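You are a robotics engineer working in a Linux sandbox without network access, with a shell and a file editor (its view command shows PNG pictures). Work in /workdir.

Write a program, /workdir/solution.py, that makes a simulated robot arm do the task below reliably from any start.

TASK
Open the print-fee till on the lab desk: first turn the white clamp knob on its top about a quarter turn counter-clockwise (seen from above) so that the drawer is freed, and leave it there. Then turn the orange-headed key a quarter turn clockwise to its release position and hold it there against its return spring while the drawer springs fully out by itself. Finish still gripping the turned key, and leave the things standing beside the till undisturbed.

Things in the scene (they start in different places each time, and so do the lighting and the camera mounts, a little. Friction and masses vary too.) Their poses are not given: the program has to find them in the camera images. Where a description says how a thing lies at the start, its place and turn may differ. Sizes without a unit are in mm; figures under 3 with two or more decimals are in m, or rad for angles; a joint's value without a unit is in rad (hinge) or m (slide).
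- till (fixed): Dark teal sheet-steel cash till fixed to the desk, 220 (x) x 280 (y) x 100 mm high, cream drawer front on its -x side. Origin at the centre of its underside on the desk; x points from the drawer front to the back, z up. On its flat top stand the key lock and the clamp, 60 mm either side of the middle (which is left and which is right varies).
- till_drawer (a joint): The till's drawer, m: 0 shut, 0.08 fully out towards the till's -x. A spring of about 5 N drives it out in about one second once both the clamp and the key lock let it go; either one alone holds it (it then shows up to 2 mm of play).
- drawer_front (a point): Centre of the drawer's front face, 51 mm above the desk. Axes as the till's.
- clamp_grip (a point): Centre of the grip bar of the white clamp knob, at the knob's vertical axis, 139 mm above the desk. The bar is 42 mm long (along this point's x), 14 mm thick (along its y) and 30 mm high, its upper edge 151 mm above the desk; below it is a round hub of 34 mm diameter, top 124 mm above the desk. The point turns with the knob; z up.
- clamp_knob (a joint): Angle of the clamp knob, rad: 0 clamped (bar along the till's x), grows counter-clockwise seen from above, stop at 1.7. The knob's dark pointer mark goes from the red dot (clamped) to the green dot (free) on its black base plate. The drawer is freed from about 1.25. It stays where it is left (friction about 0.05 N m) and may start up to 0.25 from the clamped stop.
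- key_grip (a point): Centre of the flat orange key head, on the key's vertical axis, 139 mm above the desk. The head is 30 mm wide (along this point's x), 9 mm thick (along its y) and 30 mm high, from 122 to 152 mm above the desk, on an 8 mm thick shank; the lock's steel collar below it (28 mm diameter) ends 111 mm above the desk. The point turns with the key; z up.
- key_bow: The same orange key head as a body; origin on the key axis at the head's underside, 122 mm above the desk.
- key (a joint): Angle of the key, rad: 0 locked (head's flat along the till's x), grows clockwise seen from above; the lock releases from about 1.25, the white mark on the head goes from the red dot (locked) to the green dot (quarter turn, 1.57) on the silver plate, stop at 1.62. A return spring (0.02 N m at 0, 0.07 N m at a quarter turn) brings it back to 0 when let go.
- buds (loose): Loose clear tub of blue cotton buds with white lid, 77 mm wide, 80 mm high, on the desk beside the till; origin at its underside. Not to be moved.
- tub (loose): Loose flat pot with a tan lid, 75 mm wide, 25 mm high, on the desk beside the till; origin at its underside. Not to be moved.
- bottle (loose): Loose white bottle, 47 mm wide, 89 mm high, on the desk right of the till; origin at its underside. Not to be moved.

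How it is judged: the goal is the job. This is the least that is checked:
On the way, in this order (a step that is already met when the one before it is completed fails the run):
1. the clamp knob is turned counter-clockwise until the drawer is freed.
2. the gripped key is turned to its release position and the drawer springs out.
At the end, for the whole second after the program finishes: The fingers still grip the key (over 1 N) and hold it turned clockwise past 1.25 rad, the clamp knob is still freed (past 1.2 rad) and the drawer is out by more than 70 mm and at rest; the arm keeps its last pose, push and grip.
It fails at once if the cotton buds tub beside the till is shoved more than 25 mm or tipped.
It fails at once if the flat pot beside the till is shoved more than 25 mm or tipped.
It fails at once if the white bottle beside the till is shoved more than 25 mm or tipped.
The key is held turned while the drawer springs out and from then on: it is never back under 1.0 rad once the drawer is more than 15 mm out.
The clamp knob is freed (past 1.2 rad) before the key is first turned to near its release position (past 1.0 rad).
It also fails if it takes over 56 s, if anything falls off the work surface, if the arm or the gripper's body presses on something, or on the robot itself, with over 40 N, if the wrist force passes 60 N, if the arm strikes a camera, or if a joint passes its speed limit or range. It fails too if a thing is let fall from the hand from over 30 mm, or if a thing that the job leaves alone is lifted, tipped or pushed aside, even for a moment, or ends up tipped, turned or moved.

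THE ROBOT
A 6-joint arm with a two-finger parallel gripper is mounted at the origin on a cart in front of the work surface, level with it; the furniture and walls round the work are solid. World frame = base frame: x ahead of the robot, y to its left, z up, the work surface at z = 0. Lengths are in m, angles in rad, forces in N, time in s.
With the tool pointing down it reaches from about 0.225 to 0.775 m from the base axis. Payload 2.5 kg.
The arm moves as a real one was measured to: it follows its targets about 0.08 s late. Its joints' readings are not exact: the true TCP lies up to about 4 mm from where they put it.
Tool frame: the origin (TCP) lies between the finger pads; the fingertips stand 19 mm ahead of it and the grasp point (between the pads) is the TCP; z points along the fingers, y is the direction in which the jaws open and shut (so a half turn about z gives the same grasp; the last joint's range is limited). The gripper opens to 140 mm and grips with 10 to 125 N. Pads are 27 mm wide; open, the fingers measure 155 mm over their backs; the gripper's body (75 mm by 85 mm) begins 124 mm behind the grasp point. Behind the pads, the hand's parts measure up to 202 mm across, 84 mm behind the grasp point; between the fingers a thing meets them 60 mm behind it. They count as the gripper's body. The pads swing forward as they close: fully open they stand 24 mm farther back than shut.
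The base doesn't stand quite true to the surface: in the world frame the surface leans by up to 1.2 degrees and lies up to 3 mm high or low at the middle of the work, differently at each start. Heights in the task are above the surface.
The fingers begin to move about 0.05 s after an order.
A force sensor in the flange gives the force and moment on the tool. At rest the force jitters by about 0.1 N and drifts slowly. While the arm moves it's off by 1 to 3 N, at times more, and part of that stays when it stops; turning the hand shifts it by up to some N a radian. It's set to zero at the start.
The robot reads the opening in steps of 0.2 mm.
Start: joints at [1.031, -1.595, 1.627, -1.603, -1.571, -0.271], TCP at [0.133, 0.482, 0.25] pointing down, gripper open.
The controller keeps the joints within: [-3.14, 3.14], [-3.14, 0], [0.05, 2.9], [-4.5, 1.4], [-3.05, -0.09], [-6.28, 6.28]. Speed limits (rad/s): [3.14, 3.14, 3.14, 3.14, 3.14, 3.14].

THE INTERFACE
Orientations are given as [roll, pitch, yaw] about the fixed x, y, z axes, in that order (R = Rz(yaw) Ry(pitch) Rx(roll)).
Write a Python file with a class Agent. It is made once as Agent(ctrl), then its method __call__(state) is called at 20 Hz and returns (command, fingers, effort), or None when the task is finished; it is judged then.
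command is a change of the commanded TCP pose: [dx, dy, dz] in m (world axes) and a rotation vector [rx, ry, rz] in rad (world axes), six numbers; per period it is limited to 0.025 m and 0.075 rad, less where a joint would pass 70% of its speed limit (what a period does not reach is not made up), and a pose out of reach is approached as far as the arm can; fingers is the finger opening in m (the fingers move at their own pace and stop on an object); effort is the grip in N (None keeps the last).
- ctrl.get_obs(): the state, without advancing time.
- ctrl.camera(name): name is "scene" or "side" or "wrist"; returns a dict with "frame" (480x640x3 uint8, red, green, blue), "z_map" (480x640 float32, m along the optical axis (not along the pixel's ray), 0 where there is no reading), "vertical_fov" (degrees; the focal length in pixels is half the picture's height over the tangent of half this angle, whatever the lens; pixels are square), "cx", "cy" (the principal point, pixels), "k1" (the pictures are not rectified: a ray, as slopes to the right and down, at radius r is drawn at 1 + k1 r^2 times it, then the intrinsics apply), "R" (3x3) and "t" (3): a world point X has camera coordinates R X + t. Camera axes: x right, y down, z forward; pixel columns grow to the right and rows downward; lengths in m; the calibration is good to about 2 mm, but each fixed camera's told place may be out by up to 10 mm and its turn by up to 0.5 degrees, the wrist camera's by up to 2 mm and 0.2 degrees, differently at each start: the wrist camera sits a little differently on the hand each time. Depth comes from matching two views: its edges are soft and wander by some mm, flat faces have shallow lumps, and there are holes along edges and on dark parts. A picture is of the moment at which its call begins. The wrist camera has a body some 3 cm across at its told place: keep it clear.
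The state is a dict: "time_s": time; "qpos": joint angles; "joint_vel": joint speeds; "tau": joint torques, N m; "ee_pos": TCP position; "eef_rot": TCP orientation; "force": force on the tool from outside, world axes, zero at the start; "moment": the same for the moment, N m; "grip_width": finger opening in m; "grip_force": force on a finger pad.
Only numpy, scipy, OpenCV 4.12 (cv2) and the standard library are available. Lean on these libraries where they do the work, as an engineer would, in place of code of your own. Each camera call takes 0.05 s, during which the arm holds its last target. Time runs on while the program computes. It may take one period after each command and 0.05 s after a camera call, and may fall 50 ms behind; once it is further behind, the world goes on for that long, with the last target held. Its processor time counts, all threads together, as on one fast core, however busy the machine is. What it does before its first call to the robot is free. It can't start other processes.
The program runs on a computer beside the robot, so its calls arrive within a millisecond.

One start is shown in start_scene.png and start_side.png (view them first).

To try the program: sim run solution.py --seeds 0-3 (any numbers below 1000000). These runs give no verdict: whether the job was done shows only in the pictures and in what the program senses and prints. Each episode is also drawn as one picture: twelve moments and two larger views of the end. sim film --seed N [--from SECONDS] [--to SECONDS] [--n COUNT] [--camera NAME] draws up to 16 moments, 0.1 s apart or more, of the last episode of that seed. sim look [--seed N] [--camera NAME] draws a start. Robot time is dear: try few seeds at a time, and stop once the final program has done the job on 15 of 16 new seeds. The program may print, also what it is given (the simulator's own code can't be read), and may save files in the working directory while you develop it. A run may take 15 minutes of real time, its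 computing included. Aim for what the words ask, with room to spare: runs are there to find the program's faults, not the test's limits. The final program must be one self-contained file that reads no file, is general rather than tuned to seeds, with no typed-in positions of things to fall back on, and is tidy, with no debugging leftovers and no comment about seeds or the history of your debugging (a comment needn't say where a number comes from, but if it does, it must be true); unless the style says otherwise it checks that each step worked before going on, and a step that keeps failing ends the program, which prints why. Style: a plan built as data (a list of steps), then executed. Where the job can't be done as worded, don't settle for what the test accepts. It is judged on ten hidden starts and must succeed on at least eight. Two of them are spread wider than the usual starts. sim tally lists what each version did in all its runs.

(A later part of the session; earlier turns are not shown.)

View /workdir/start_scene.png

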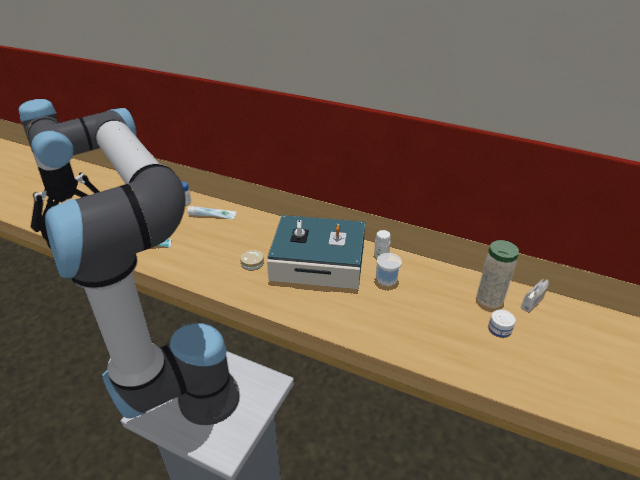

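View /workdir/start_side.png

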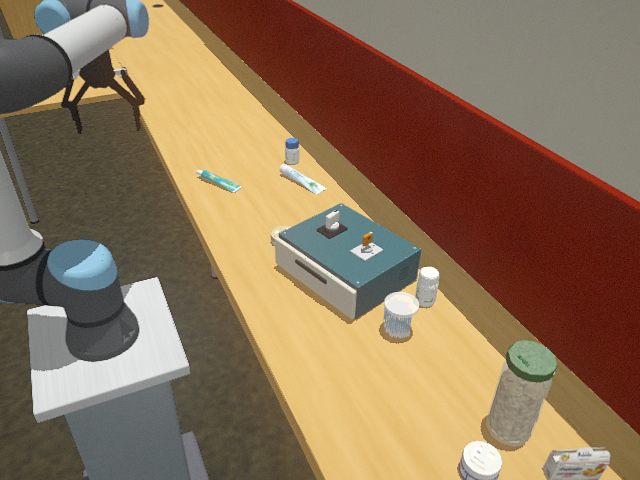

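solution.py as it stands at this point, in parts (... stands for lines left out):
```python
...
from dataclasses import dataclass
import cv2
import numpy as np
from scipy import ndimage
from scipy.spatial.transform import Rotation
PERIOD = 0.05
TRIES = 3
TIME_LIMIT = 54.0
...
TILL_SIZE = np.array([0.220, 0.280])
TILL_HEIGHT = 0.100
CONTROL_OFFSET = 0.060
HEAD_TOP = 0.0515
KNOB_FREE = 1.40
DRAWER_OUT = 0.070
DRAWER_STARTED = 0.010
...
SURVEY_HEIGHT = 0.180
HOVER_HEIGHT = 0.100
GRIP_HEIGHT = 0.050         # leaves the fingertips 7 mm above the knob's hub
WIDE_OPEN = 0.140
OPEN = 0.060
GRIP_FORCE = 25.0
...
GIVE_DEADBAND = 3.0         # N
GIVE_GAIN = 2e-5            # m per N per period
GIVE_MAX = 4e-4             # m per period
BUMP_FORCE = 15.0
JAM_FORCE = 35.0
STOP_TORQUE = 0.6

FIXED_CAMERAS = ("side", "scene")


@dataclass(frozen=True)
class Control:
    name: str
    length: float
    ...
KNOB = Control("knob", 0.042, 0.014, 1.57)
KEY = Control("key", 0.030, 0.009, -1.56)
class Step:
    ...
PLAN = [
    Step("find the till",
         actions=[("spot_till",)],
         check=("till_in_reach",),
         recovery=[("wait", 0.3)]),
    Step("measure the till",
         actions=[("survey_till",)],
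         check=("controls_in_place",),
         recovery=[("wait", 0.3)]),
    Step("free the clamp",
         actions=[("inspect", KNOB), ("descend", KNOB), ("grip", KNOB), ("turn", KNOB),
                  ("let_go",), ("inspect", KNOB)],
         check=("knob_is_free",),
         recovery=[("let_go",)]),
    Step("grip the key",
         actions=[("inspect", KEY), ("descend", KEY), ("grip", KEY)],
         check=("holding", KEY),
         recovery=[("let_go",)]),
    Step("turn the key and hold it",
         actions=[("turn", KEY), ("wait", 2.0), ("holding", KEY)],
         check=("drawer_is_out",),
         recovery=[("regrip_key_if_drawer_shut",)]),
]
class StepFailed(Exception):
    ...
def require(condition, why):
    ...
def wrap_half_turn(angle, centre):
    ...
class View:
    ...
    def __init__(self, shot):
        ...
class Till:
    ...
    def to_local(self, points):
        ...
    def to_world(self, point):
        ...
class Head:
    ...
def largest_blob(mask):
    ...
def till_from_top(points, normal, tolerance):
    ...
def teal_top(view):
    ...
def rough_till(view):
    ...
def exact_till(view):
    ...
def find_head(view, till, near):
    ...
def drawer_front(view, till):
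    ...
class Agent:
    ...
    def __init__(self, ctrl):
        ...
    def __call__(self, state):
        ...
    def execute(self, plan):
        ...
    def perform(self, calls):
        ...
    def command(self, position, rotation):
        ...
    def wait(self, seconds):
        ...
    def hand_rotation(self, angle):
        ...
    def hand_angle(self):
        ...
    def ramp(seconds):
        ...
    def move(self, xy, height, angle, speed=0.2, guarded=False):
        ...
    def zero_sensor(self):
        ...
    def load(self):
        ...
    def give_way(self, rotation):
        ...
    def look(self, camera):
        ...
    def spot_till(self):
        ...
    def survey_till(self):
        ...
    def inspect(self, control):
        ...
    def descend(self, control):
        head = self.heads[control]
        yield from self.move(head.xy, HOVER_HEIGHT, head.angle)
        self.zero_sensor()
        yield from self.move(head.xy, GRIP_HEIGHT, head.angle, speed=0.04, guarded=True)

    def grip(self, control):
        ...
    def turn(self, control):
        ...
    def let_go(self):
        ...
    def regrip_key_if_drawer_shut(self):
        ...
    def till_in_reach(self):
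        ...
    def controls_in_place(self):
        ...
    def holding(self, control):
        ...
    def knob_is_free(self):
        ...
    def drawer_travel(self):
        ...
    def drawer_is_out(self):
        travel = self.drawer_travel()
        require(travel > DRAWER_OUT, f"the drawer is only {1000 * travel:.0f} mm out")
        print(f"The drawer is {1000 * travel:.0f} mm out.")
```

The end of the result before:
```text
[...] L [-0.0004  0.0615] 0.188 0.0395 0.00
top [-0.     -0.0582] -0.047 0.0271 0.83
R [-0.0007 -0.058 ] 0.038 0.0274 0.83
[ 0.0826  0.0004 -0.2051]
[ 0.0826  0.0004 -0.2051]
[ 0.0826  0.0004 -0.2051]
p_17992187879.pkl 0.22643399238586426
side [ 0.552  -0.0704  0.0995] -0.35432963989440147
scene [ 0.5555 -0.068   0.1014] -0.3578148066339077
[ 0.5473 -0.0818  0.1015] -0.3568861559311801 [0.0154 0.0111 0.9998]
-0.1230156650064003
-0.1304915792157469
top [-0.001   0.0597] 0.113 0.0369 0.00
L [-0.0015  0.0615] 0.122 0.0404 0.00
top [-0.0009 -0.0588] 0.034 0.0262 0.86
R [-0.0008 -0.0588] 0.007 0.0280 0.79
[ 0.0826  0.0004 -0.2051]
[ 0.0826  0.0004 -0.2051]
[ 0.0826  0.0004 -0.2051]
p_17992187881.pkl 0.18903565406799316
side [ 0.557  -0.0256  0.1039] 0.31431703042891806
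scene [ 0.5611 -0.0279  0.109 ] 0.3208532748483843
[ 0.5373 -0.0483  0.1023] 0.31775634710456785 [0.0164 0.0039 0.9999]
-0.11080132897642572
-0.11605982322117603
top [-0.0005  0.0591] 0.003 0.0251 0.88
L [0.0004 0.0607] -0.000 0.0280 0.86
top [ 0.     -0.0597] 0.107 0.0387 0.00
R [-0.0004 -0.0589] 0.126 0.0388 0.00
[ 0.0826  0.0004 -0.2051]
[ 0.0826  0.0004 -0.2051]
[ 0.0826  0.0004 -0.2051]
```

```bash
cd /workdir; python3 - <<'E'
s=open('solution.py').read()
s=s.replace("""        yield from self.move(head.xy, HOVER_HEIGHT, head.angle)
        self.zero_sensor()
        yield from self.move(head.xy, GRIP_HEIGHT, head.angle, speed""","""        angle = np.clip(head.angle, *sorted((0, control.goal)))
        yield from self.move(head.xy, HOVER_HEIGHT, angle)
        self.zero_sensor()
        yield from self.move(head.xy, GRIP_HEIGHT, angle, speed""")
open('solution.py','w').write(s)
E
cat > tail.txt <<'E'

import pickle,time
Base=Agent
class Agent(Base):
    log=None
    def perform(self,calls):
        for c in calls:
            self.cur=c[0]
            yield from Base.perform(self,[c])
    def __call__(self,st):
        if self.log is None: self.log=[];self.cur=''
        r=Base.__call__(self,st)
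        if self.till is not None:
            self.log.append((self.cur,st['time_s'],*(1000*self.till.to_local(st['ee_pos'])),self.hand_angle(),*self.load(),st['moment'][2]-self.moment_zero[2],st['grip_width']*1000,st['grip_force']))
        if r is None:
            pickle.dump(dict(log=self.log,till=(self.till.origin,self.till.axes),**{n:self.ctrl.camera(n) for n in('wrist','side','scene')}),open('l_%d.pkl'%int(time.time()*100),'wb'))
            if VERB:
              for i,l in enumerate(self.log):
                if l[0] in('grip','turn','let_go','wait') and i%3==0: print('%-7s'%l[0],' '.join('%7.2f'%x for x in l[1:]))
        return r
E
(cat solution.py; echo VERB=1; cat tail.txt) > dbg.py; sim run dbg.py --seeds 1
```

```text
seed 1: ran (28.02 s, 0.12 s of it while the program computed)
  peaks (forces smoothed over 0.04 s; joint_speed as a share of its limit): {'wrist_N': 9.21, 'joint_speed': 0.49}
  printed:
    The knob is at 1.58 rad.
    The drawer is 76 mm out.
    Done: the clamp is free, the key is held turned and the drawer is out.
    grip       6.77   -1.15   60.22   49.99    0.19    0.17   -0.02   -0.22   -0.00   57.04    0.00
    grip       6.92   -1.15   60.22   50.00    0.19   -0.01    0.15   -0.45   -0.01   48.07    0.00
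    grip       7.07   -1.15   60.22   50.00    0.19    0.22    0.22   -0.45   -0.01   39.10    0.00
    grip       7.22   -1.15   60.22   50.00    0.19    0.22    0.46   -0.17   -0.00   30.13    0.00
    grip       7.37   -1.15   60.22   50.00    0.19    0.05    0.08   -0.21   -0.00   25.07    0.00
    grip       7.52   -1.15   60.22   50.00    0.19    0.03    0.03   -0.24   -0.01   22.08    0.00
    grip       7.67   -1.15   60.22   49.99    0.19    0.16   -0.00   -0.30    0.00   19.09    0.00
    grip       7.82   -1.27   60.81   50.05    0.19   -0.12    4.55    0.86   -0.08   16.10    2.32
    grip       7.97   -1.48   61.54   50.13    0.19   -0.78    7.94    2.14   -0.11   13.57   11.75
    grip       8.12   -1.50   61.63   50.19    0.19   -1.38    6.66    3.11   -0.08   12.88   24.67
    grip       8.27   -1.51   61.70   50.19    0.19   -1.06    5.68    2.48   -0.07   12.88   24.65
    grip       8.42   -1.53   61.75   50.19    0.19   -0.88    4.86    2.93   -0.05   12.88   24.66
    grip       8.57   -1.53   61.79   50.19    0.19   -1.05    4.36    2.69   -0.05   12.88   24.67
    grip       8.72   -1.54   61.81   50.19    0.19   -0.89    4.06    2.60   -0.04   12.88   24.68
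    grip       8.87   -1.54   61.83   50.19    0.19   -0.89    3.76    2.90   -0.03   12.88   24.68
    grip       9.02   -1.55   61.85   50.19    0.19   -0.63    3.57    2.58   -0.04   12.88   24.68
    turn       9.17   -1.55   61.85   50.19    0.20   -0.87    3.11    2.63   -0.07   12.88   24.68
    turn       9.32   -1.55   61.86   50.19    0.24   -0.89    3.90    2.31   -0.10   12.88   24.69
    turn       9.47   -1.55   61.86   50.20    0.30   -0.62    3.24    2.03   -0.09   12.88   24.69
    turn       9.62   -1.54   61.84   50.20    0.37   -1.24    3.44    2.70   -0.10   12.88   24.68
    turn       9.77   -1.52   61.83   50.19    0.47   -1.58    2.93    2.86   -0.10   12.88   24.67
    turn       9.92   -1.51   61.79   50.19    0.57   -2.12    2.91    1.55   -0.10   12.88   24.66
    turn      10.07   -1.48   61.76   50.20    0.69   -1.14    2.72    1.54   -0.10   12.88   24.66
    turn      10.22   -1.45   61.74   50.20    0.82   -1.53    1.63    1.49   -0.10   12.88   24.65
    turn      10.37   -1.42   61.71   50.19    0.94   -2.16    1.87    1.54   -0.11   12.88   24.64
    turn      10.52   -1.37   61.68   50.20    1.07   -2.28    1.38    0.68   -0.10   12.88   24.65
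    turn      10.67   -1.33   61.67   50.20    1.19   -3.26    1.60    0.60   -0.10   12.88   24.65
    turn      10.82   -1.29   61.65   50.20    1.30   -3.20    1.98    0.06   -0.09   12.88   24.63
    turn      10.97   -1.27   61.66   50.21    1.39   -2.82    1.19    0.39   -0.08   12.88   24.59
    turn      11.12   -1.24   61.65   50.21    1.47   -2.73    0.49   -0.71   -0.08   12.88   24.58
    turn      11.27   -1.21   61.65   50.21    1.52   -2.79   -0.07   -1.06   -0.08   12.88   24.57
    turn      11.42   -1.19   61.65   50.21    1.56   -2.47    0.08   -1.03   -0.07   12.88   24.57
    turn      11.57   -1.18   61.65   50.21    1.57   -2.66   -0.27   -1.27   -0.07   12.88   24.57
    turn      11.72   -1.17   61.65   50.21    1.57   -2.71   -0.54   -1.08   -0.07   12.88   24.57
    turn      11.87   -1.17   61.65   50.20    1.57   -2.75   -0.27   -1.25   -0.06   12.88   24.57
    let_go    12.02   -1.51   61.54   50.03    1.57   -6.14   -1.56   -0.69   -0.01   22.77    0.00
    let_go    12.17   -1.60   61.50   50.00    1.57   -6.44   -1.57   -0.49    0.00   58.65    0.00
    let_go    12.32   -1.60   61.50   50.01    1.57   -6.38   -1.42   -0.42   -0.01   60.03    0.00
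    let_go    12.47   -1.60   61.50   50.01    1.57   -6.22   -1.48   -0.36   -0.01   60.03    0.00
    let_go    12.62   -1.61   61.51   50.00    1.57   -6.18   -1.53   -0.29   -0.00   60.03    0.00
    let_go    12.77   -1.75   61.48   52.16    1.57   -7.30   -1.69   -0.72   -0.01   60.03    0.00
    let_go    12.92   -1.70   61.49   64.02    1.57   -5.84   -1.02   -0.25   -0.01   60.03    0.00
    let_go    13.07   -1.56   61.51   81.45    1.57   -6.45   -0.87   -0.16   -0.01   60.03    0.00
    let_go    13.22   -1.46   61.53   95.64    1.57   -5.85   -1.37    1.08   -0.01   60.03    0.00
    let_go    13.37   -1.50   61.52  100.04    1.57   -5.86   -0.80    0.09   -0.01   60.03    0.00
    let_go    13.52   -1.60   61.51  100.01    1.57   -6.16   -0.49    0.01   -0.01   60.03    0.00
    grip      19.17   -1.39  -59.00   50.00   -0.00    0.00    0.00    0.00    0.00   60.03    0.00
    grip      19.32   -1.39  -58.99   50.00   -0.00    0.32    0.08   -0.03    0.01   54.05    0.00
    grip      19.47   -1.40  -58.99   49.99   -0.00    0.03   -0.13    0.05    0.00   45.08    0.00
    grip      19.62   -1.39  -59.00   50.00   -0.00    0.04    0.09   -0.08    0.00   36.11    0.00
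    grip      19.77   -1.39  -59.00   50.00   -0.00   -0.06   -0.05   -0.34    0.01   27.14    0.00
    grip      19.92   -1.39  -59.00   50.00   -0.00    0.07   -0.02    0.12    0.00   20.01    0.00
    grip      20.07   -1.39  -58.99   50.00   -0.00   -0.19   -0.03    0.16   -0.00   17.02    0.00
    grip      20.22   -1.40  -59.00   49.99   -0.00    0.02    0.21   -0.03   -0.00   14.03    0.00
    grip      20.37   -1.40  -58.65   50.01   -0.00    0.37    2.99    0.04   -0.05   11.04    1.43
    grip      20.52   -1.41  -57.85   50.07   -0.00    0.62    8.04    0.99   -0.10    8.51   11.66
    grip      20.67   -1.41  -57.74   50.12   -0.00    0.44    6.63    1.60   -0.08    7.82   24.81
    grip      20.82   -1.41  -57.68   50.13   -0.00    0.20    5.30    1.87   -0.08    7.82   24.78
    grip      20.97   -1.41  -57.65   50.12   -0.00    0.35    4.80    1.84   -0.07    7.82   24.76
    grip      21.12   -1.40  -57.62   50.13   -0.00    0.12    4.05    1.64   -0.07    7.82   24.76
    grip      21.27   -1.41  -57.60   50.13   -0.00    0.47    3.61    1.65   -0.07    7.82   24.76
    turn      21.42   -1.40  -57.59   50.13   -0.00    0.22    3.65    1.90   -0.07    7.82   24.77
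    turn      21.57   -1.41  -57.58   50.13   -0.03    0.04    3.20    1.86    0.02    7.82   24.78
    turn      21.72   -1.41  -57.59   50.13   -0.07   -0.28    3.40    2.01    0.05    7.82   24.79
    turn      21.87   -1.42  -57.60   50.13   -0.14   -0.34    2.84    2.25    0.05    7.82   24.80
    turn      22.02   -1.42  -57.62   50.13   -0.22   -0.28    2.67    1.27    0.06    7.82   24.81
    turn      22.17   -1.43  -57.65   50.14   -0.32    0.60    2.58    1.76    0.07    7.82   24.83
    turn      22.32   -1.45  -57.69   50.13   -0.43    0.63    0.74    2.07    0.08    7.82   24.85
    turn      22.47   -1.47  -57.73   50.13   -0.55    0.41    0.31    2.70    0.10    7.82   24.88
    turn      22.62   -1.49  -57.76   50.13   -0.67    0.20   -0.32    2.74    0.12    7.82   24.91
    turn      22.77   -1.53  -57.80   50.12   -0.80    0.01   -1.36    3.42    0.13    7.82   24.95
    turn      22.92   -1.56  -57.82   50.12   -0.93   -0.07   -1.69    3.15    0.15    7.82   24.99
    turn      23.07   -1.60  -57.85   50.12   -1.05   -1.14   -2.19    3.39    0.18    7.82   25.04
    turn      23.22   -1.63  -57.88   50.12   -1.17   -0.13   -4.17    3.50    0.18    7.82   25.08
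    turn      23.37   -1.68  -57.96   50.12   -1.28   -2.50   -4.87    3.93    0.19    7.82   25.11
    turn      23.52   -1.73  -58.01   50.12   -1.37   -1.90   -4.47    3.44    0.17    7.82   25.11
    turn      23.67   -1.77  -58.03   50.12   -1.44   -2.93   -4.60    4.13    0.18    7.82   25.12
    turn      23.82   -1.82  -58.07   50.12   -1.50   -2.20   -4.79    4.15    0.17    7.82   25.10
    turn      23.97   -1.86  -58.10   50.12   -1.54   -1.89   -2.80    3.89    0.18    7.82   25.10
    turn      24.12   -1.89  -58.11   50.12   -1.56   -2.43   -3.73    3.29    0.18    7.82   25.09
    turn      24.27   -1.90  -58.13   50.11   -1.56   -2.53   -3.28    3.74    0.19    7.82   25.07
    turn      24.42   -1.92  -58.14   50.11   -1.56   -2.12   -2.71    3.48    0.20    7.82   25.05
    wait      24.57   -1.92  -58.15   50.12   -1.56   -2.09   -2.78    3.40    0.19    7.82   25.05
    wait      24.72   -1.92  -58.15   50.12   -1.56   -1.93   -2.43    3.38    0.18    7.82   25.05
    wait      24.87   -1.92  -58.15   50.12   -1.56   -1.99   -2.62    3.42    0.18    7.82   25.05
    wait      25.02   -1.92  -58.15   50.12   -1.56   -1.92   -2.82    3.40    0.18    7.82   25.05
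    wait      25.17   -1.92  -58.15   50.11   -1.56   -2.09   -2.74    3.44    0.18    7.82   25.05
    wait      25.32   -1.92  -58.15   50.12   -1.56   -1.77   -2.66    3.40    0.19    7.82   25.05
    wait      25.47   -1.92  -58.15   50.12   -1.56   -2.15   -2.75    3.37    0.18    7.82   25.05
    wait      25.62   -1.92  -58.15   50.12   -1.56   -1.94   -2.50    3.27    0.19    7.82   25.05
    wait      25.77   -1.92  -58.15   50.12   -1.56   -1.95   -2.54    3.63    0.19    7.82   25.05
    wait      25.92   -1.92  -58.15   50.12   -1.56   -1.89   -2.71    3.31    0.19    7.82   25.05
    wait      26.07   -1.92  -58.15   50.12   -1.56   -2.11   -2.63    3.35    0.19    7.82   25.05
    wait      26.22   -1.92  -58.15   50.12   -1.56   -1.87   -2.74    3.43    0.18    7.82   25.05
    wait      26.37   -1.92  -58.15   50.12   -1.56   -1.89   -2.59    3.47    0.19    7.82   25.05
seed 1 drawn, picture: /workdir/pics/film_5_1.png
1 run
```

View /workdir/pics/film_5_1.png

```bash
cd /workdir; python3 -c "
from solution import *
import pickle,glob
d=pickle.load(open(sorted(glob.glob('l_*.pkl'))[-1],'rb'))
T=Till(*d['till'])
for k in('wrist','side','scene'):print(k,drawer_front(View(d[k]),T))
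cv2.imwrite('m.png',np.hstack([d[k]['frame'][...,::-1] for k in('wrist','side','scene')]))"
```

View /workdir/m.png

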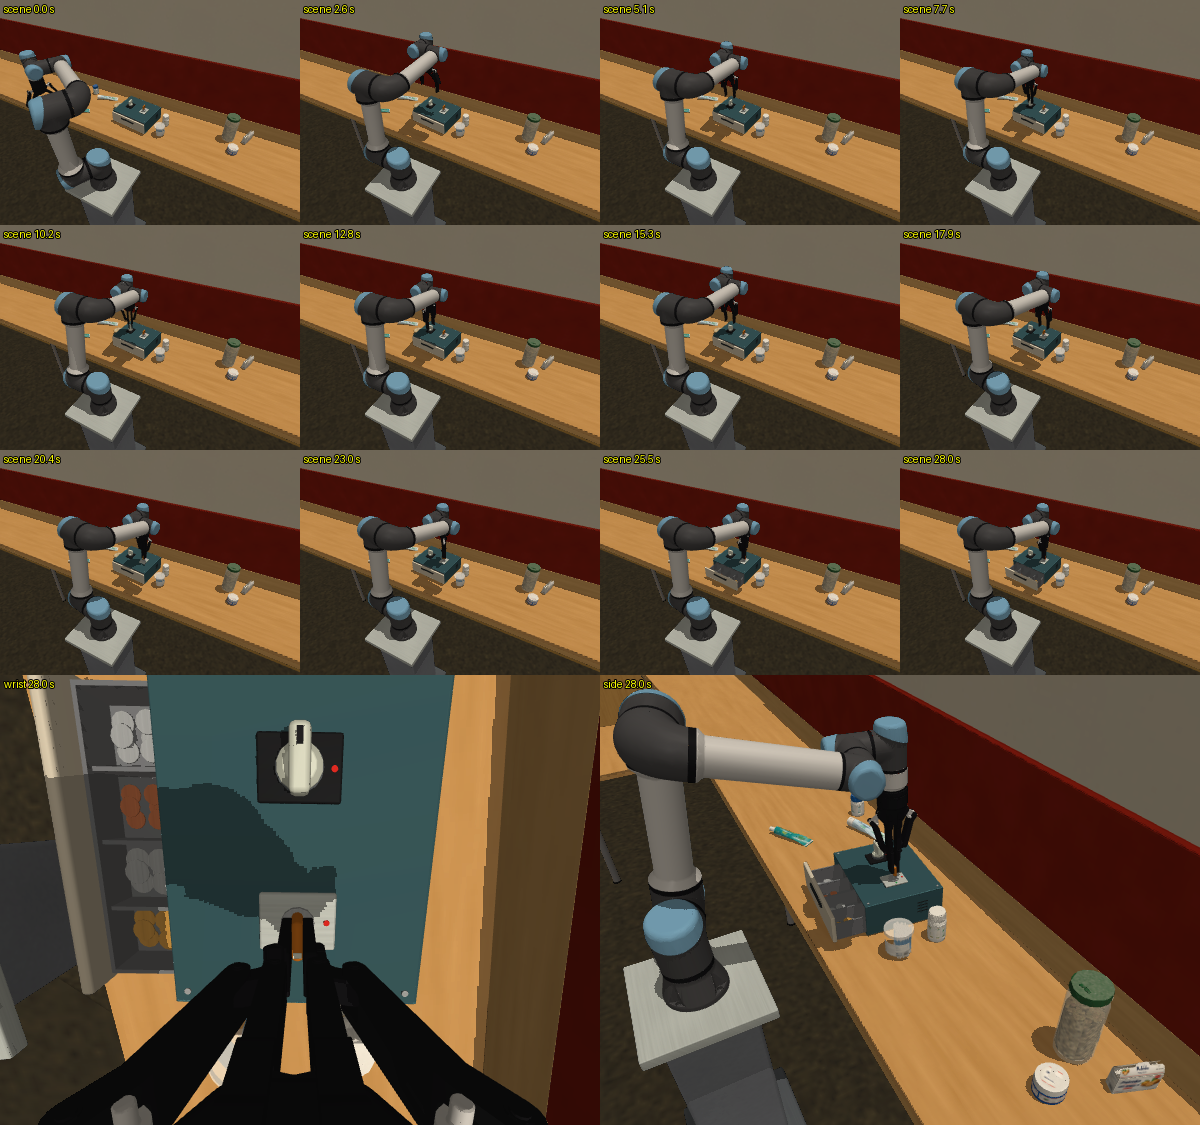

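```text
wrist -0.18895510910925664
side -0.19453058550955052
scene -0.19700040599433283
```

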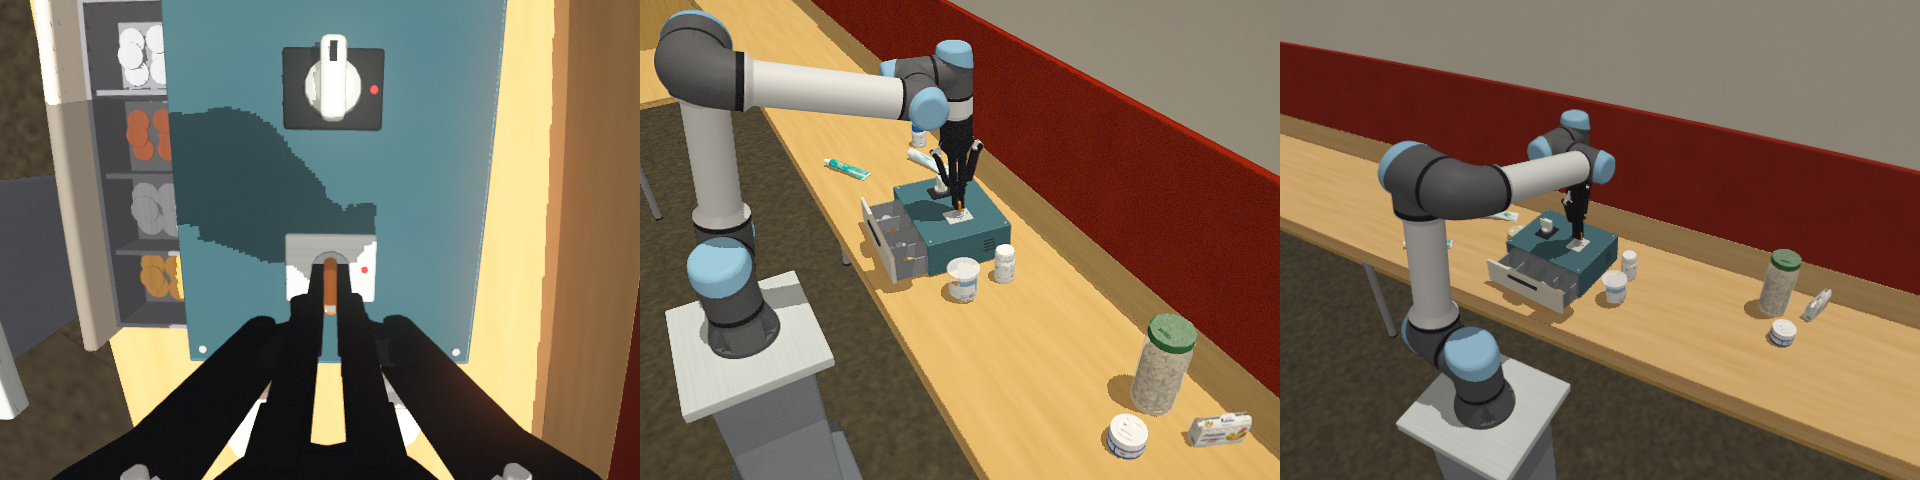

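```bash
cd /workdir; python3 - <<'E'
s=open('solution.py').read()
s=s.replace('FIXED_CAMERAS = ("side", "scene")','FIXED_CAMERAS = ("scene", "side")')
s=s.replace("""        travel = self.drawer_travel()
        require(travel > DRAWER_OUT, f"the drawer is only {1000 * travel:.0f} mm out")
""","""        earlier = self.drawer_travel()
        yield from self.wait(0.5)
        travel = self.drawer_travel()
        require(travel > DRAWER_OUT, f"the drawer is only {1000 * travel:.0f} mm out")
        require(abs(travel - earlier) < 0.004, "the drawer is still moving")
""")
open('solution.py','w').write(s)
E
sim run solution.py --seeds 100-103
```

```text
seed 100: ran (29.07 s, 0.12 s of it while the program computed)
  peaks (forces smoothed over 0.04 s; joint_speed as a share of its limit): {'wrist_N': 5.39, 'joint_speed': 0.44}
  printed:
    The knob is at 1.57 rad.
    The drawer is 82 mm out.
    Done: the clamp is free, the key is held turned and the drawer is out.
seed 101: ran (28.89 s, 0.14 s of it while the program computed)
  peaks (forces smoothed over 0.04 s; joint_speed as a share of its limit): {'wrist_N': 4.58, 'joint_speed': 0.5}
  printed:
    The knob is at 1.57 rad.
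    The drawer is 78 mm out.
    Done: the clamp is free, the key is held turned and the drawer is out.
seed 102: ran (28.64 s, 0.14 s of it while the program computed)
  peaks (forces smoothed over 0.04 s; joint_speed as a share of its limit): {'wrist_N': 6.26, 'joint_speed': 0.5}
  printed:
    The knob is at 1.58 rad.
    The drawer is 78 mm out.
    Done: the clamp is free, the key is held turned and the drawer is out.
seed 103: ran (29.57 s, 0.12 s of it while the program computed)
  peaks (forces smoothed over 0.04 s; joint_speed as a share of its limit): {'wrist_N': 2.5, 'joint_speed': 0.46}
  printed:
    The knob is at 1.58 rad.
    The drawer is 77 mm out.
    Done: the clamp is free, the key is held turned and the drawer is out.
seed 100 drawn, picture: /workdir/pics/film_9_100.png
seed 101 drawn, picture: /workdir/pics/film_9_101.png
seed 102 drawn, picture: /workdir/pics/film_9_102.png
seed 103 drawn, picture: /workdir/pics/film_9_103.png
4 run
```

```bash
cd /workdir; for w in KNOB KEY; do (cat solution.py; cat <<E
Base=Agent
class Agent(Base):
    once=True
    def turn(self,c):
        if c is $w and self.once:
            self.once=False
            c=Control(c.name,c.length,c.thickness,c.goal*.55)
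        yield from Base.turn(self,c)
E
) > fault_$w.py; done; sim run fault_KNOB.py --seeds 4; sim run fault_KEY.py --seeds 6
python3 -c "
import cv2,numpy as np
cv2.imwrite('m.png',np.vstack([cv2.imread('pics/film_9_%d.png'%i)[675:] for i in range(100,104)]))"
```

View /workdir/m.png

```text
seed 4: ran (40.11 s, 0.06 s of it while the program computed)
  peaks (forces smoothed over 0.04 s; joint_speed as a share of its limit): {'wrist_N': 9.07, 'joint_speed': 0.44}
  printed:
    'free the clamp' failed on try 1: the knob is only at 0.84 rad
    The knob is at 1.57 rad.
    The drawer is 79 mm out.
    Done: the clamp is free, the key is held turned and the drawer is out.
seed 4 drawn, picture: /workdir/pics/film_10_4.png
1 run
seed 6: ran (42.33 s, 0.13 s of it while the program computed)
  peaks (forces smoothed over 0.04 s; joint_speed as a share of its limit): {'wrist_N': 5.22, 'joint_speed': 0.54}
  printed:
    The knob is at 1.56 rad.
    'turn the key and hold it' failed on try 1: the drawer is only -0 mm out
    The drawer is 78 mm out.
    Done: the clamp is free, the key is held turned and the drawer is out.
seed 6 drawn, picture: /workdir/pics/film_11_6.png
1 run
```

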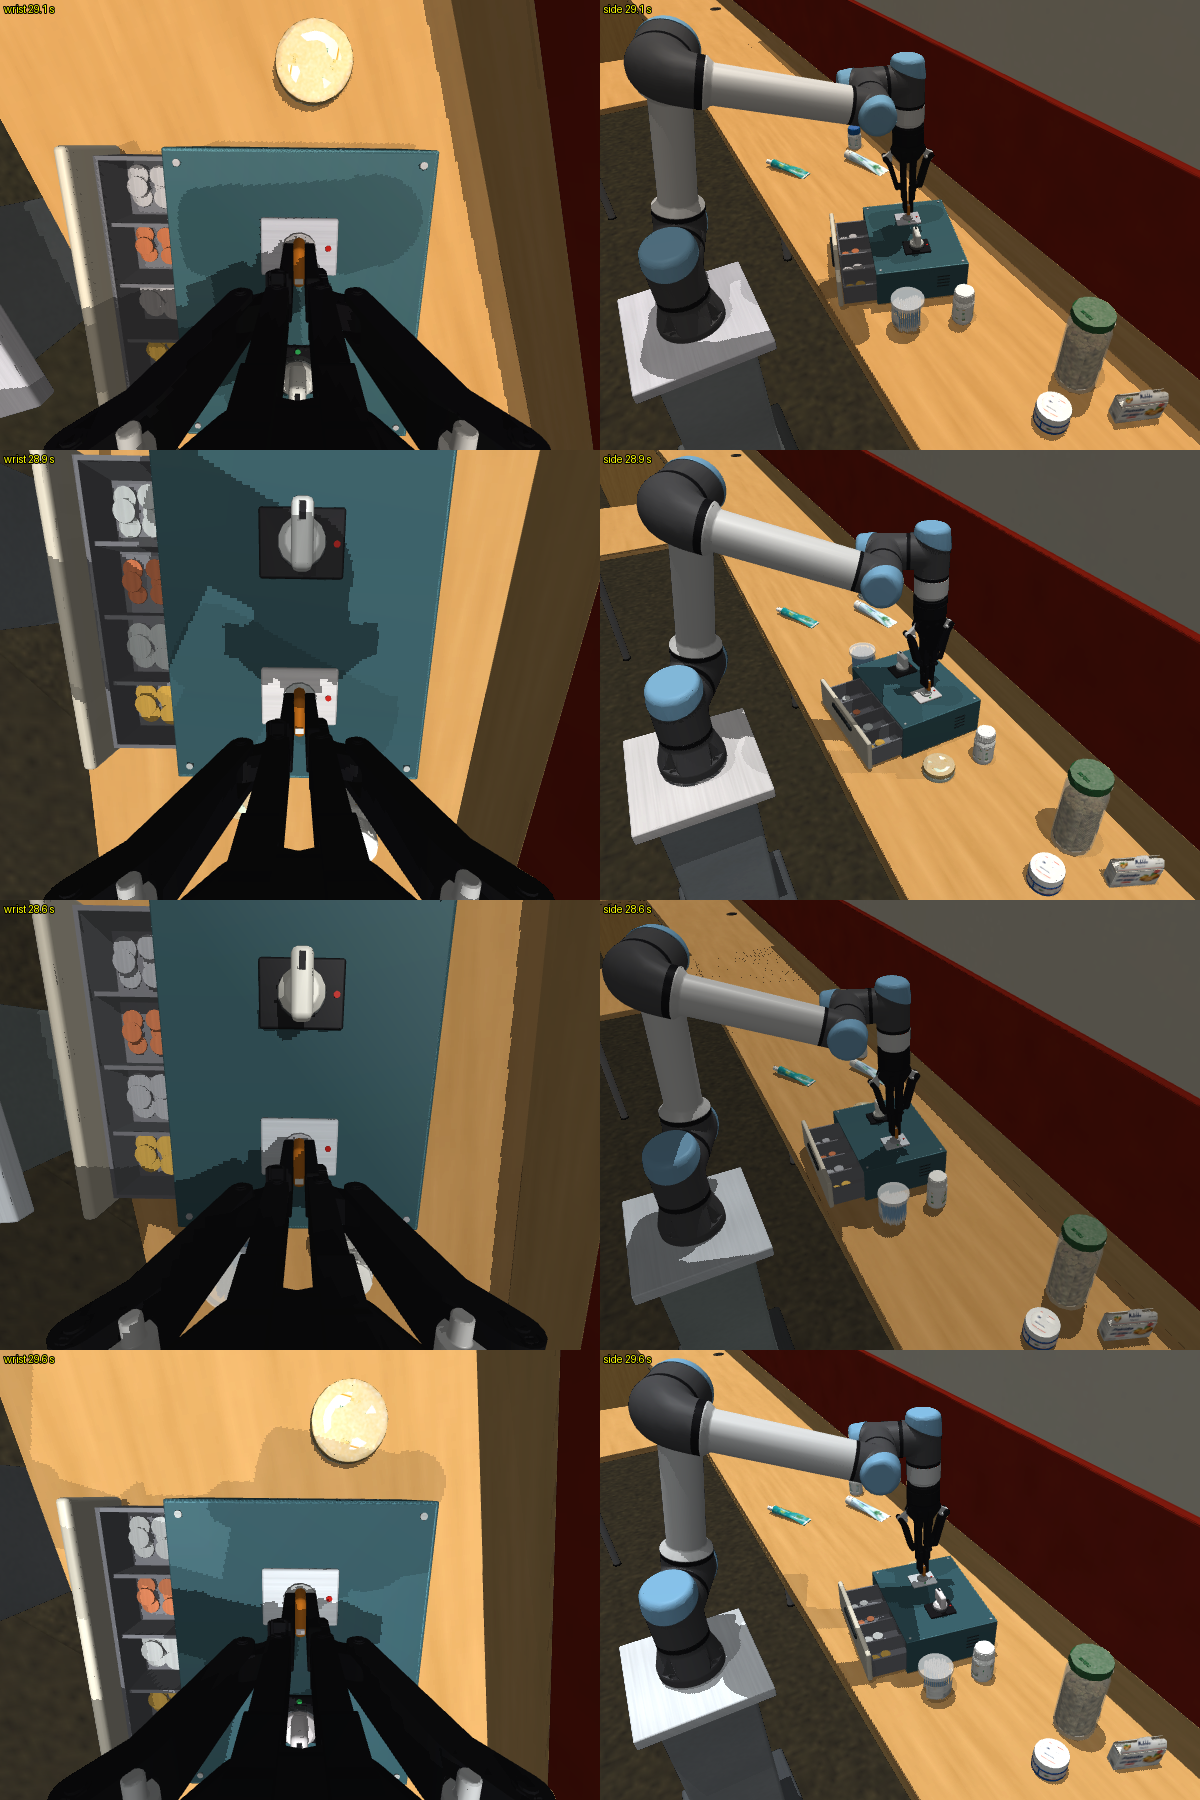

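```bash
cd /workdir; sim run solution.py --seeds 104-109 | grep -v drawn
```

```text
seed 104: ran (28.71 s, 0.11 s of it while the program computed)
  peaks (forces smoothed over 0.04 s; joint_speed as a share of its limit): {'wrist_N': 4.7, 'joint_speed': 0.48}
  printed:
    The knob is at 1.56 rad.
    The drawer is 75 mm out.
    Done: the clamp is free, the key is held turned and the drawer is out.
seed 105: ran (28.39 s, 0.14 s of it while the program computed)
  peaks (forces smoothed over 0.04 s; joint_speed as a share of its limit): {'wrist_N': 6.81, 'joint_speed': 0.53}
  printed:
    The knob is at 1.59 rad.
    The drawer is 75 mm out.
    Done: the clamp is free, the key is held turned and the drawer is out.
seed 106: ran (29.56 s, 0.06 s of it while the program computed)
  peaks (forces smoothed over 0.04 s; joint_speed as a share of its limit): {'wrist_N': 4.41, 'joint_speed': 0.49}
  printed:
    The knob is at 1.58 rad.
    The drawer is 80 mm out.
    Done: the clamp is free, the key is held turned and the drawer is out.
seed 107: ran (28.9 s, 0.05 s of it while the program computed)
  peaks (forces smoothed over 0.04 s; joint_speed as a share of its limit): {'wrist_N': 2.87, 'joint_speed': 0.46}
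  printed:
    The knob is at 1.60 rad.
    The drawer is 77 mm out.
    Done: the clamp is free, the key is held turned and the drawer is out.
seed 108: ran (28.8 s, 0.05 s of it while the program computed)
  peaks (forces smoothed over 0.04 s; joint_speed as a share of its limit): {'wrist_N': 5.81, 'joint_speed': 0.49}
  printed:
    The knob is at 1.57 rad.
    The drawer is 78 mm out.
    Done: the clamp is free, the key is held turned and the drawer is out.
seed 109: ran (28.7 s)
  peaks (forces smoothed over 0.04 s; joint_speed as a share of its limit): {'wrist_N': 11.09, 'joint_speed': 0.46}
  printed:
    The knob is at 1.59 rad.
    The drawer is 77 mm out.
    Done: the clamp is free, the key is held turned and the drawer is out.
6 run
```

```bash
cd /workdir; sim run solution.py --seeds 110-115 | grep -v drawn; sim tally; python3 -c "
import cv2,numpy as np,glob
im=[cv2.resize(cv2.imread(glob.glob('pics/film_*_%d.png'%i)[0])[675:],None,fx=.75,fy=.75,interpolation=cv2.INTER_AREA) for i in range(104,116)]
cv2.imwrite('m.png',np.hstack([np.vstack(im[:6]),np.vstack(im[6:])]))"
```

View /workdir/m.png

```text
seed 110: ran (28.89 s, 0.14 s of it while the program computed)
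  peaks (forces smoothed over 0.04 s; joint_speed as a share of its limit): {'wrist_N': 6.19, 'joint_speed': 0.47}
  printed:
    The knob is at 1.54 rad.
    The drawer is 78 mm out.
    Done: the clamp is free, the key is held turned and the drawer is out.
seed 111: ran (29.74 s, 0.14 s of it while the program computed)
  peaks (forces smoothed over 0.04 s; joint_speed as a share of its limit): {'wrist_N': 3.89, 'joint_speed': 0.45}
  printed:
    The knob is at 1.56 rad.
    The drawer is 77 mm out.
    Done: the clamp is free, the key is held turned and the drawer is out.
seed 112: ran (28.92 s, 0.12 s of it while the program computed)
  peaks (forces smoothed over 0.04 s; joint_speed as a share of its limit): {'wrist_N': 10.07, 'joint_speed': 0.41}
  printed:
    The knob is at 1.58 rad.
    The drawer is 80 mm out.
    Done: the clamp is free, the key is held turned and the drawer is out.
seed 113: ran (29.73 s, 0.13 s of it while the program computed)
  peaks (forces smoothed over 0.04 s; joint_speed as a share of its limit): {'wrist_N': 6.69, 'joint_speed': 0.52}
  printed:
    The knob is at 1.57 rad.
    The drawer is 77 mm out.
    Done: the clamp is free, the key is held turned and the drawer is out.
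seed 114: ran (29.55 s, 0.05 s of it while the program computed)
  peaks (forces smoothed over 0.04 s; joint_speed as a share of its limit): {'wrist_N': 3.99, 'joint_speed': 0.45}
  printed:
    The knob is at 1.58 rad.
    The drawer is 81 mm out.
    Done: the clamp is free, the key is held turned and the drawer is out.
seed 115: ran (28.8 s)
  peaks (forces smoothed over 0.04 s; joint_speed as a share of its limit): {'wrist_N': 7.81, 'joint_speed': 0.54}
  printed:
    The knob is at 1.56 rad.
    The drawer is 78 mm out.
    Done: the clamp is free, the key is held turned and the drawer is out.
6 run
version 1, probe.py: 1 runs, on seeds 0; peak wrist force 0 N, highest fall 0 mm, largest shift of a thing to be left alone 0 mm
version 2, probe.py: 3 runs, on seeds 1,4,6; peak wrist force 1 N, highest fall 0 mm, largest shift of a thing to be left alone 0 mm
version 3, dbg.py: 1 runs, on seeds 1; peak wrist force 9 N, highest fall 0 mm, largest shift of a thing to be left alone 0 mm
version 4, solution.py as it stands: 16 runs, on seeds 100-115; peak wrist force 11 N, highest fall 0 mm, largest shift of a thing to be left alone 0 mm
version 5, fault_KNOB.py: 1 runs, on seeds 4; peak wrist force 9 N, highest fall 0 mm, largest shift of a thing to be left alone 0 mm
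version 6, fault_KEY.py: 1 runs, on seeds 6; peak wrist force 5 N, highest fall 0 mm, largest shift of a thing to be left alone 0 mm
```

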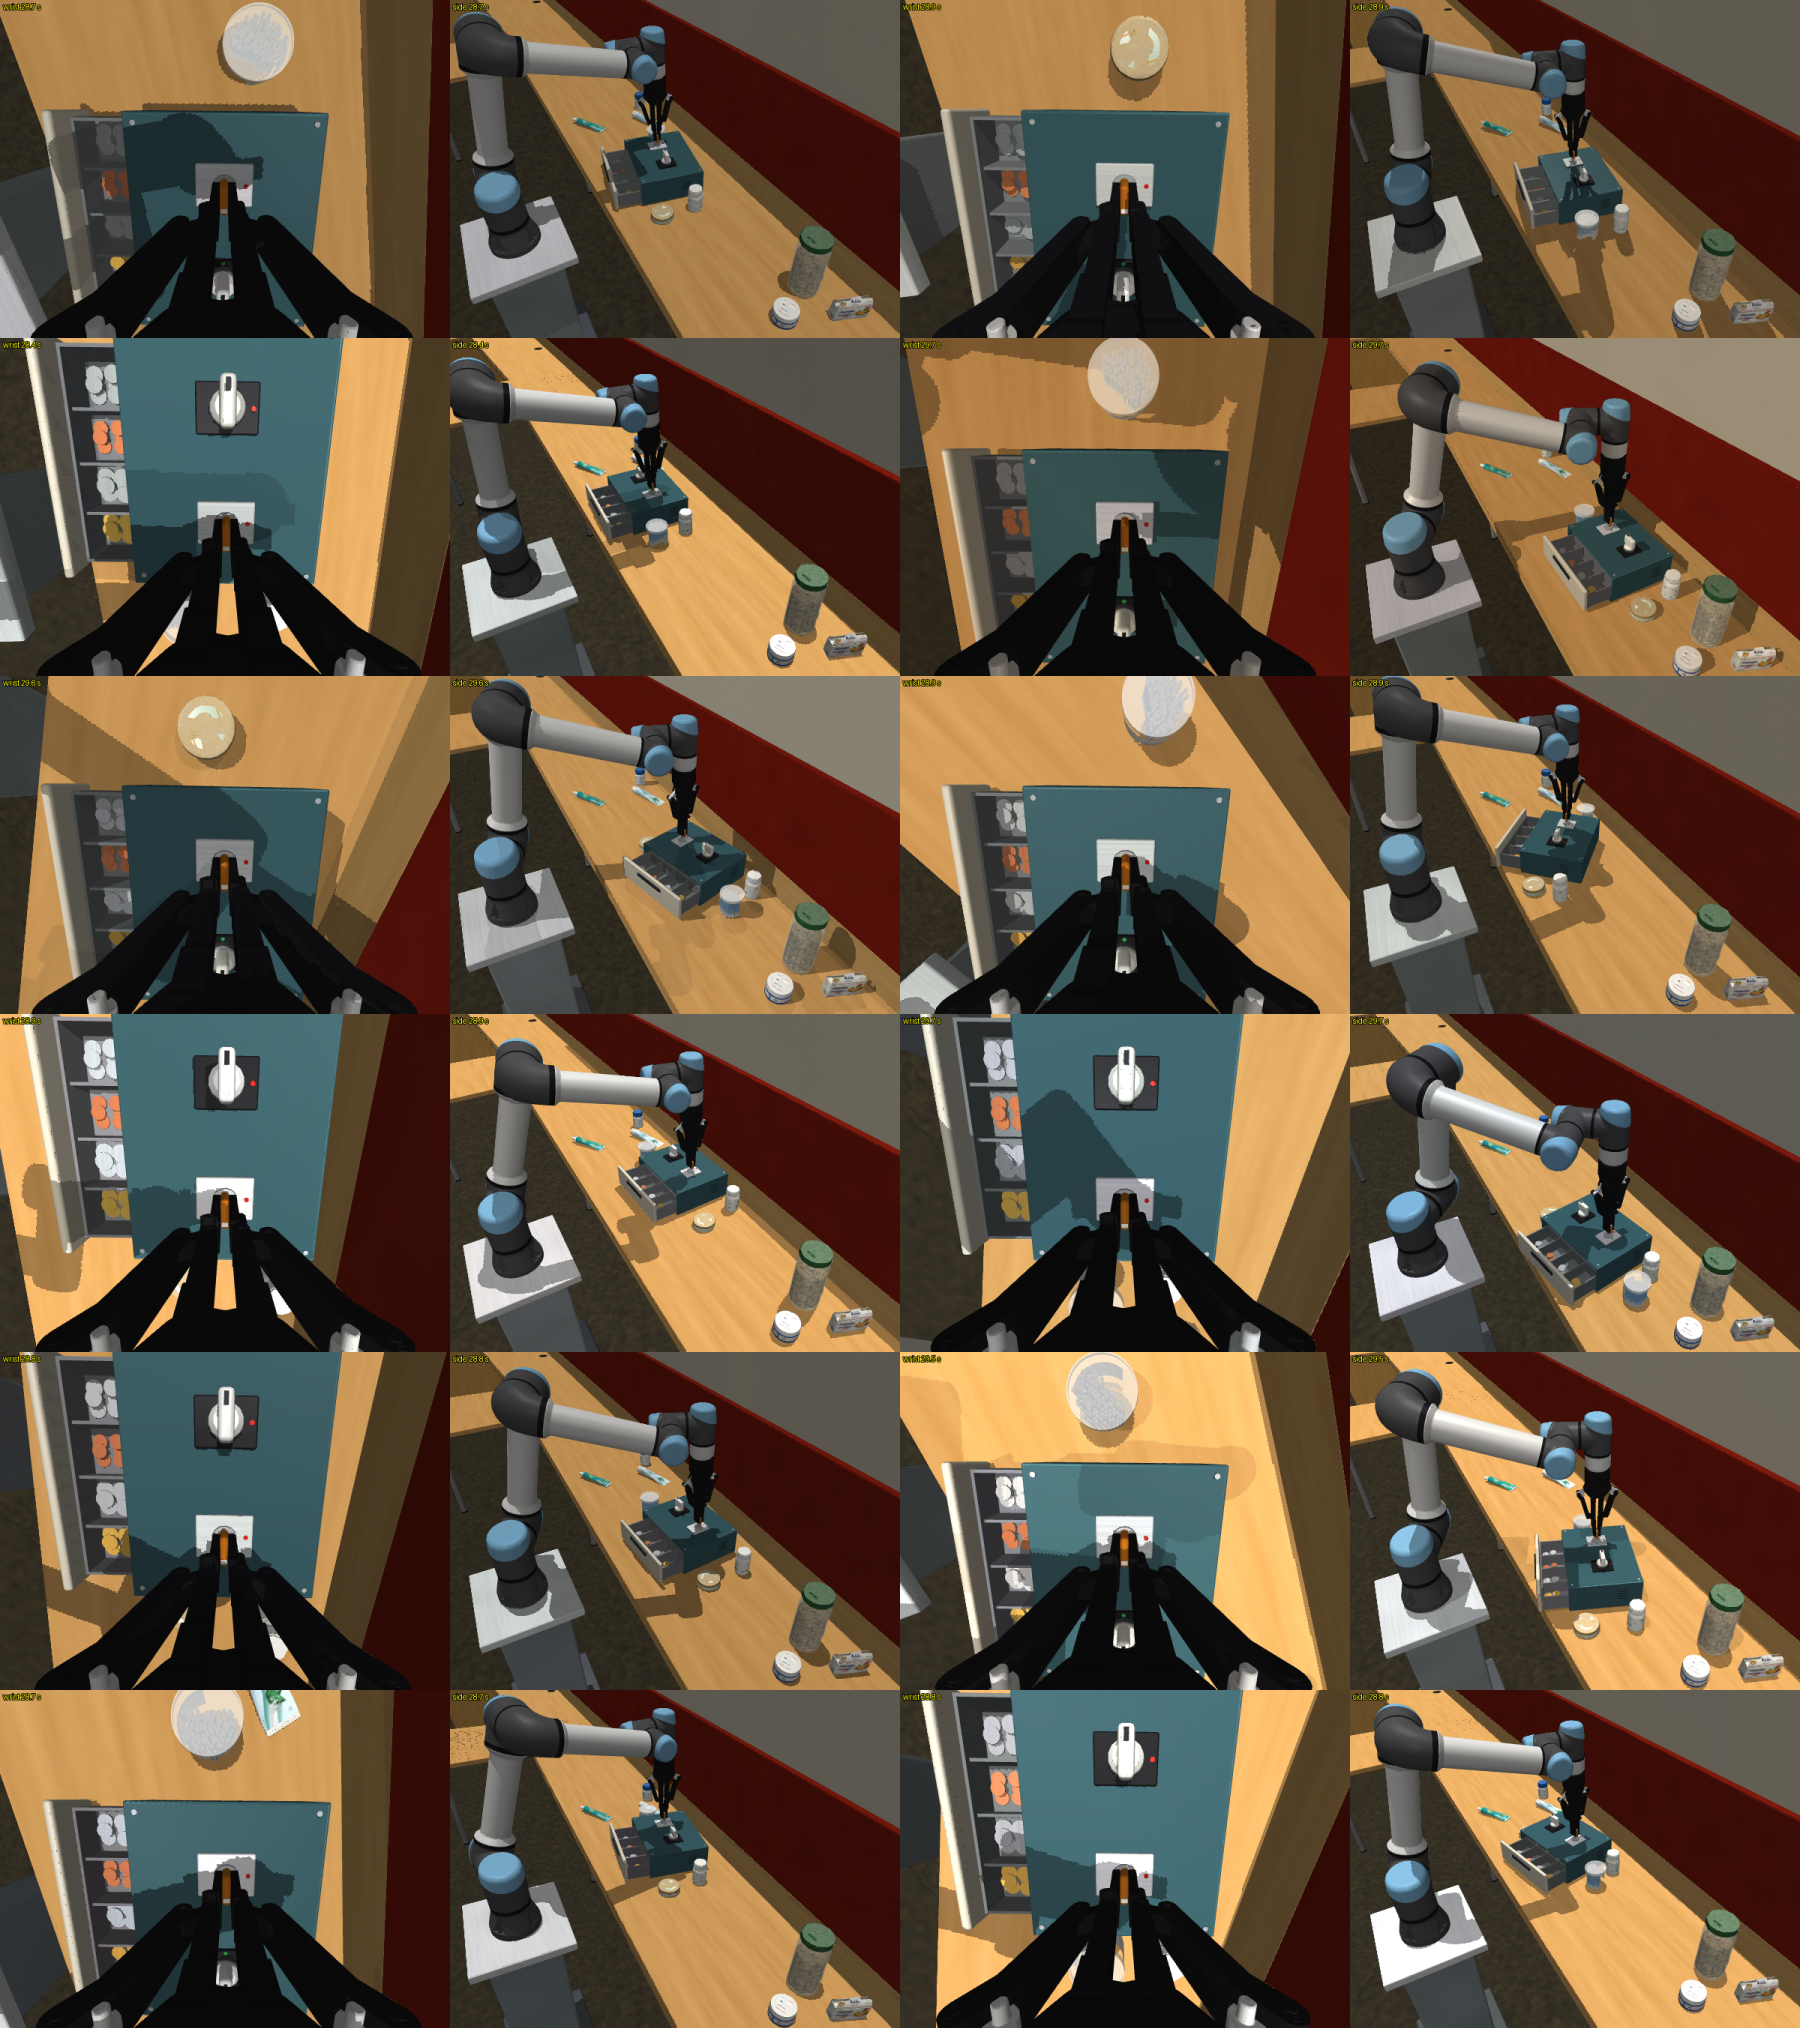

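```bash
cd /workdir; rm -rf probe.py dbg.py fault_*.py off.py lib.py tail.txt *.pkl m.png m2.png __pycache__; ls; grep -niE "seed|pickle|open\(" solution.py
```

```text
pics
solution.py
start_scene.png
start_side.png
```

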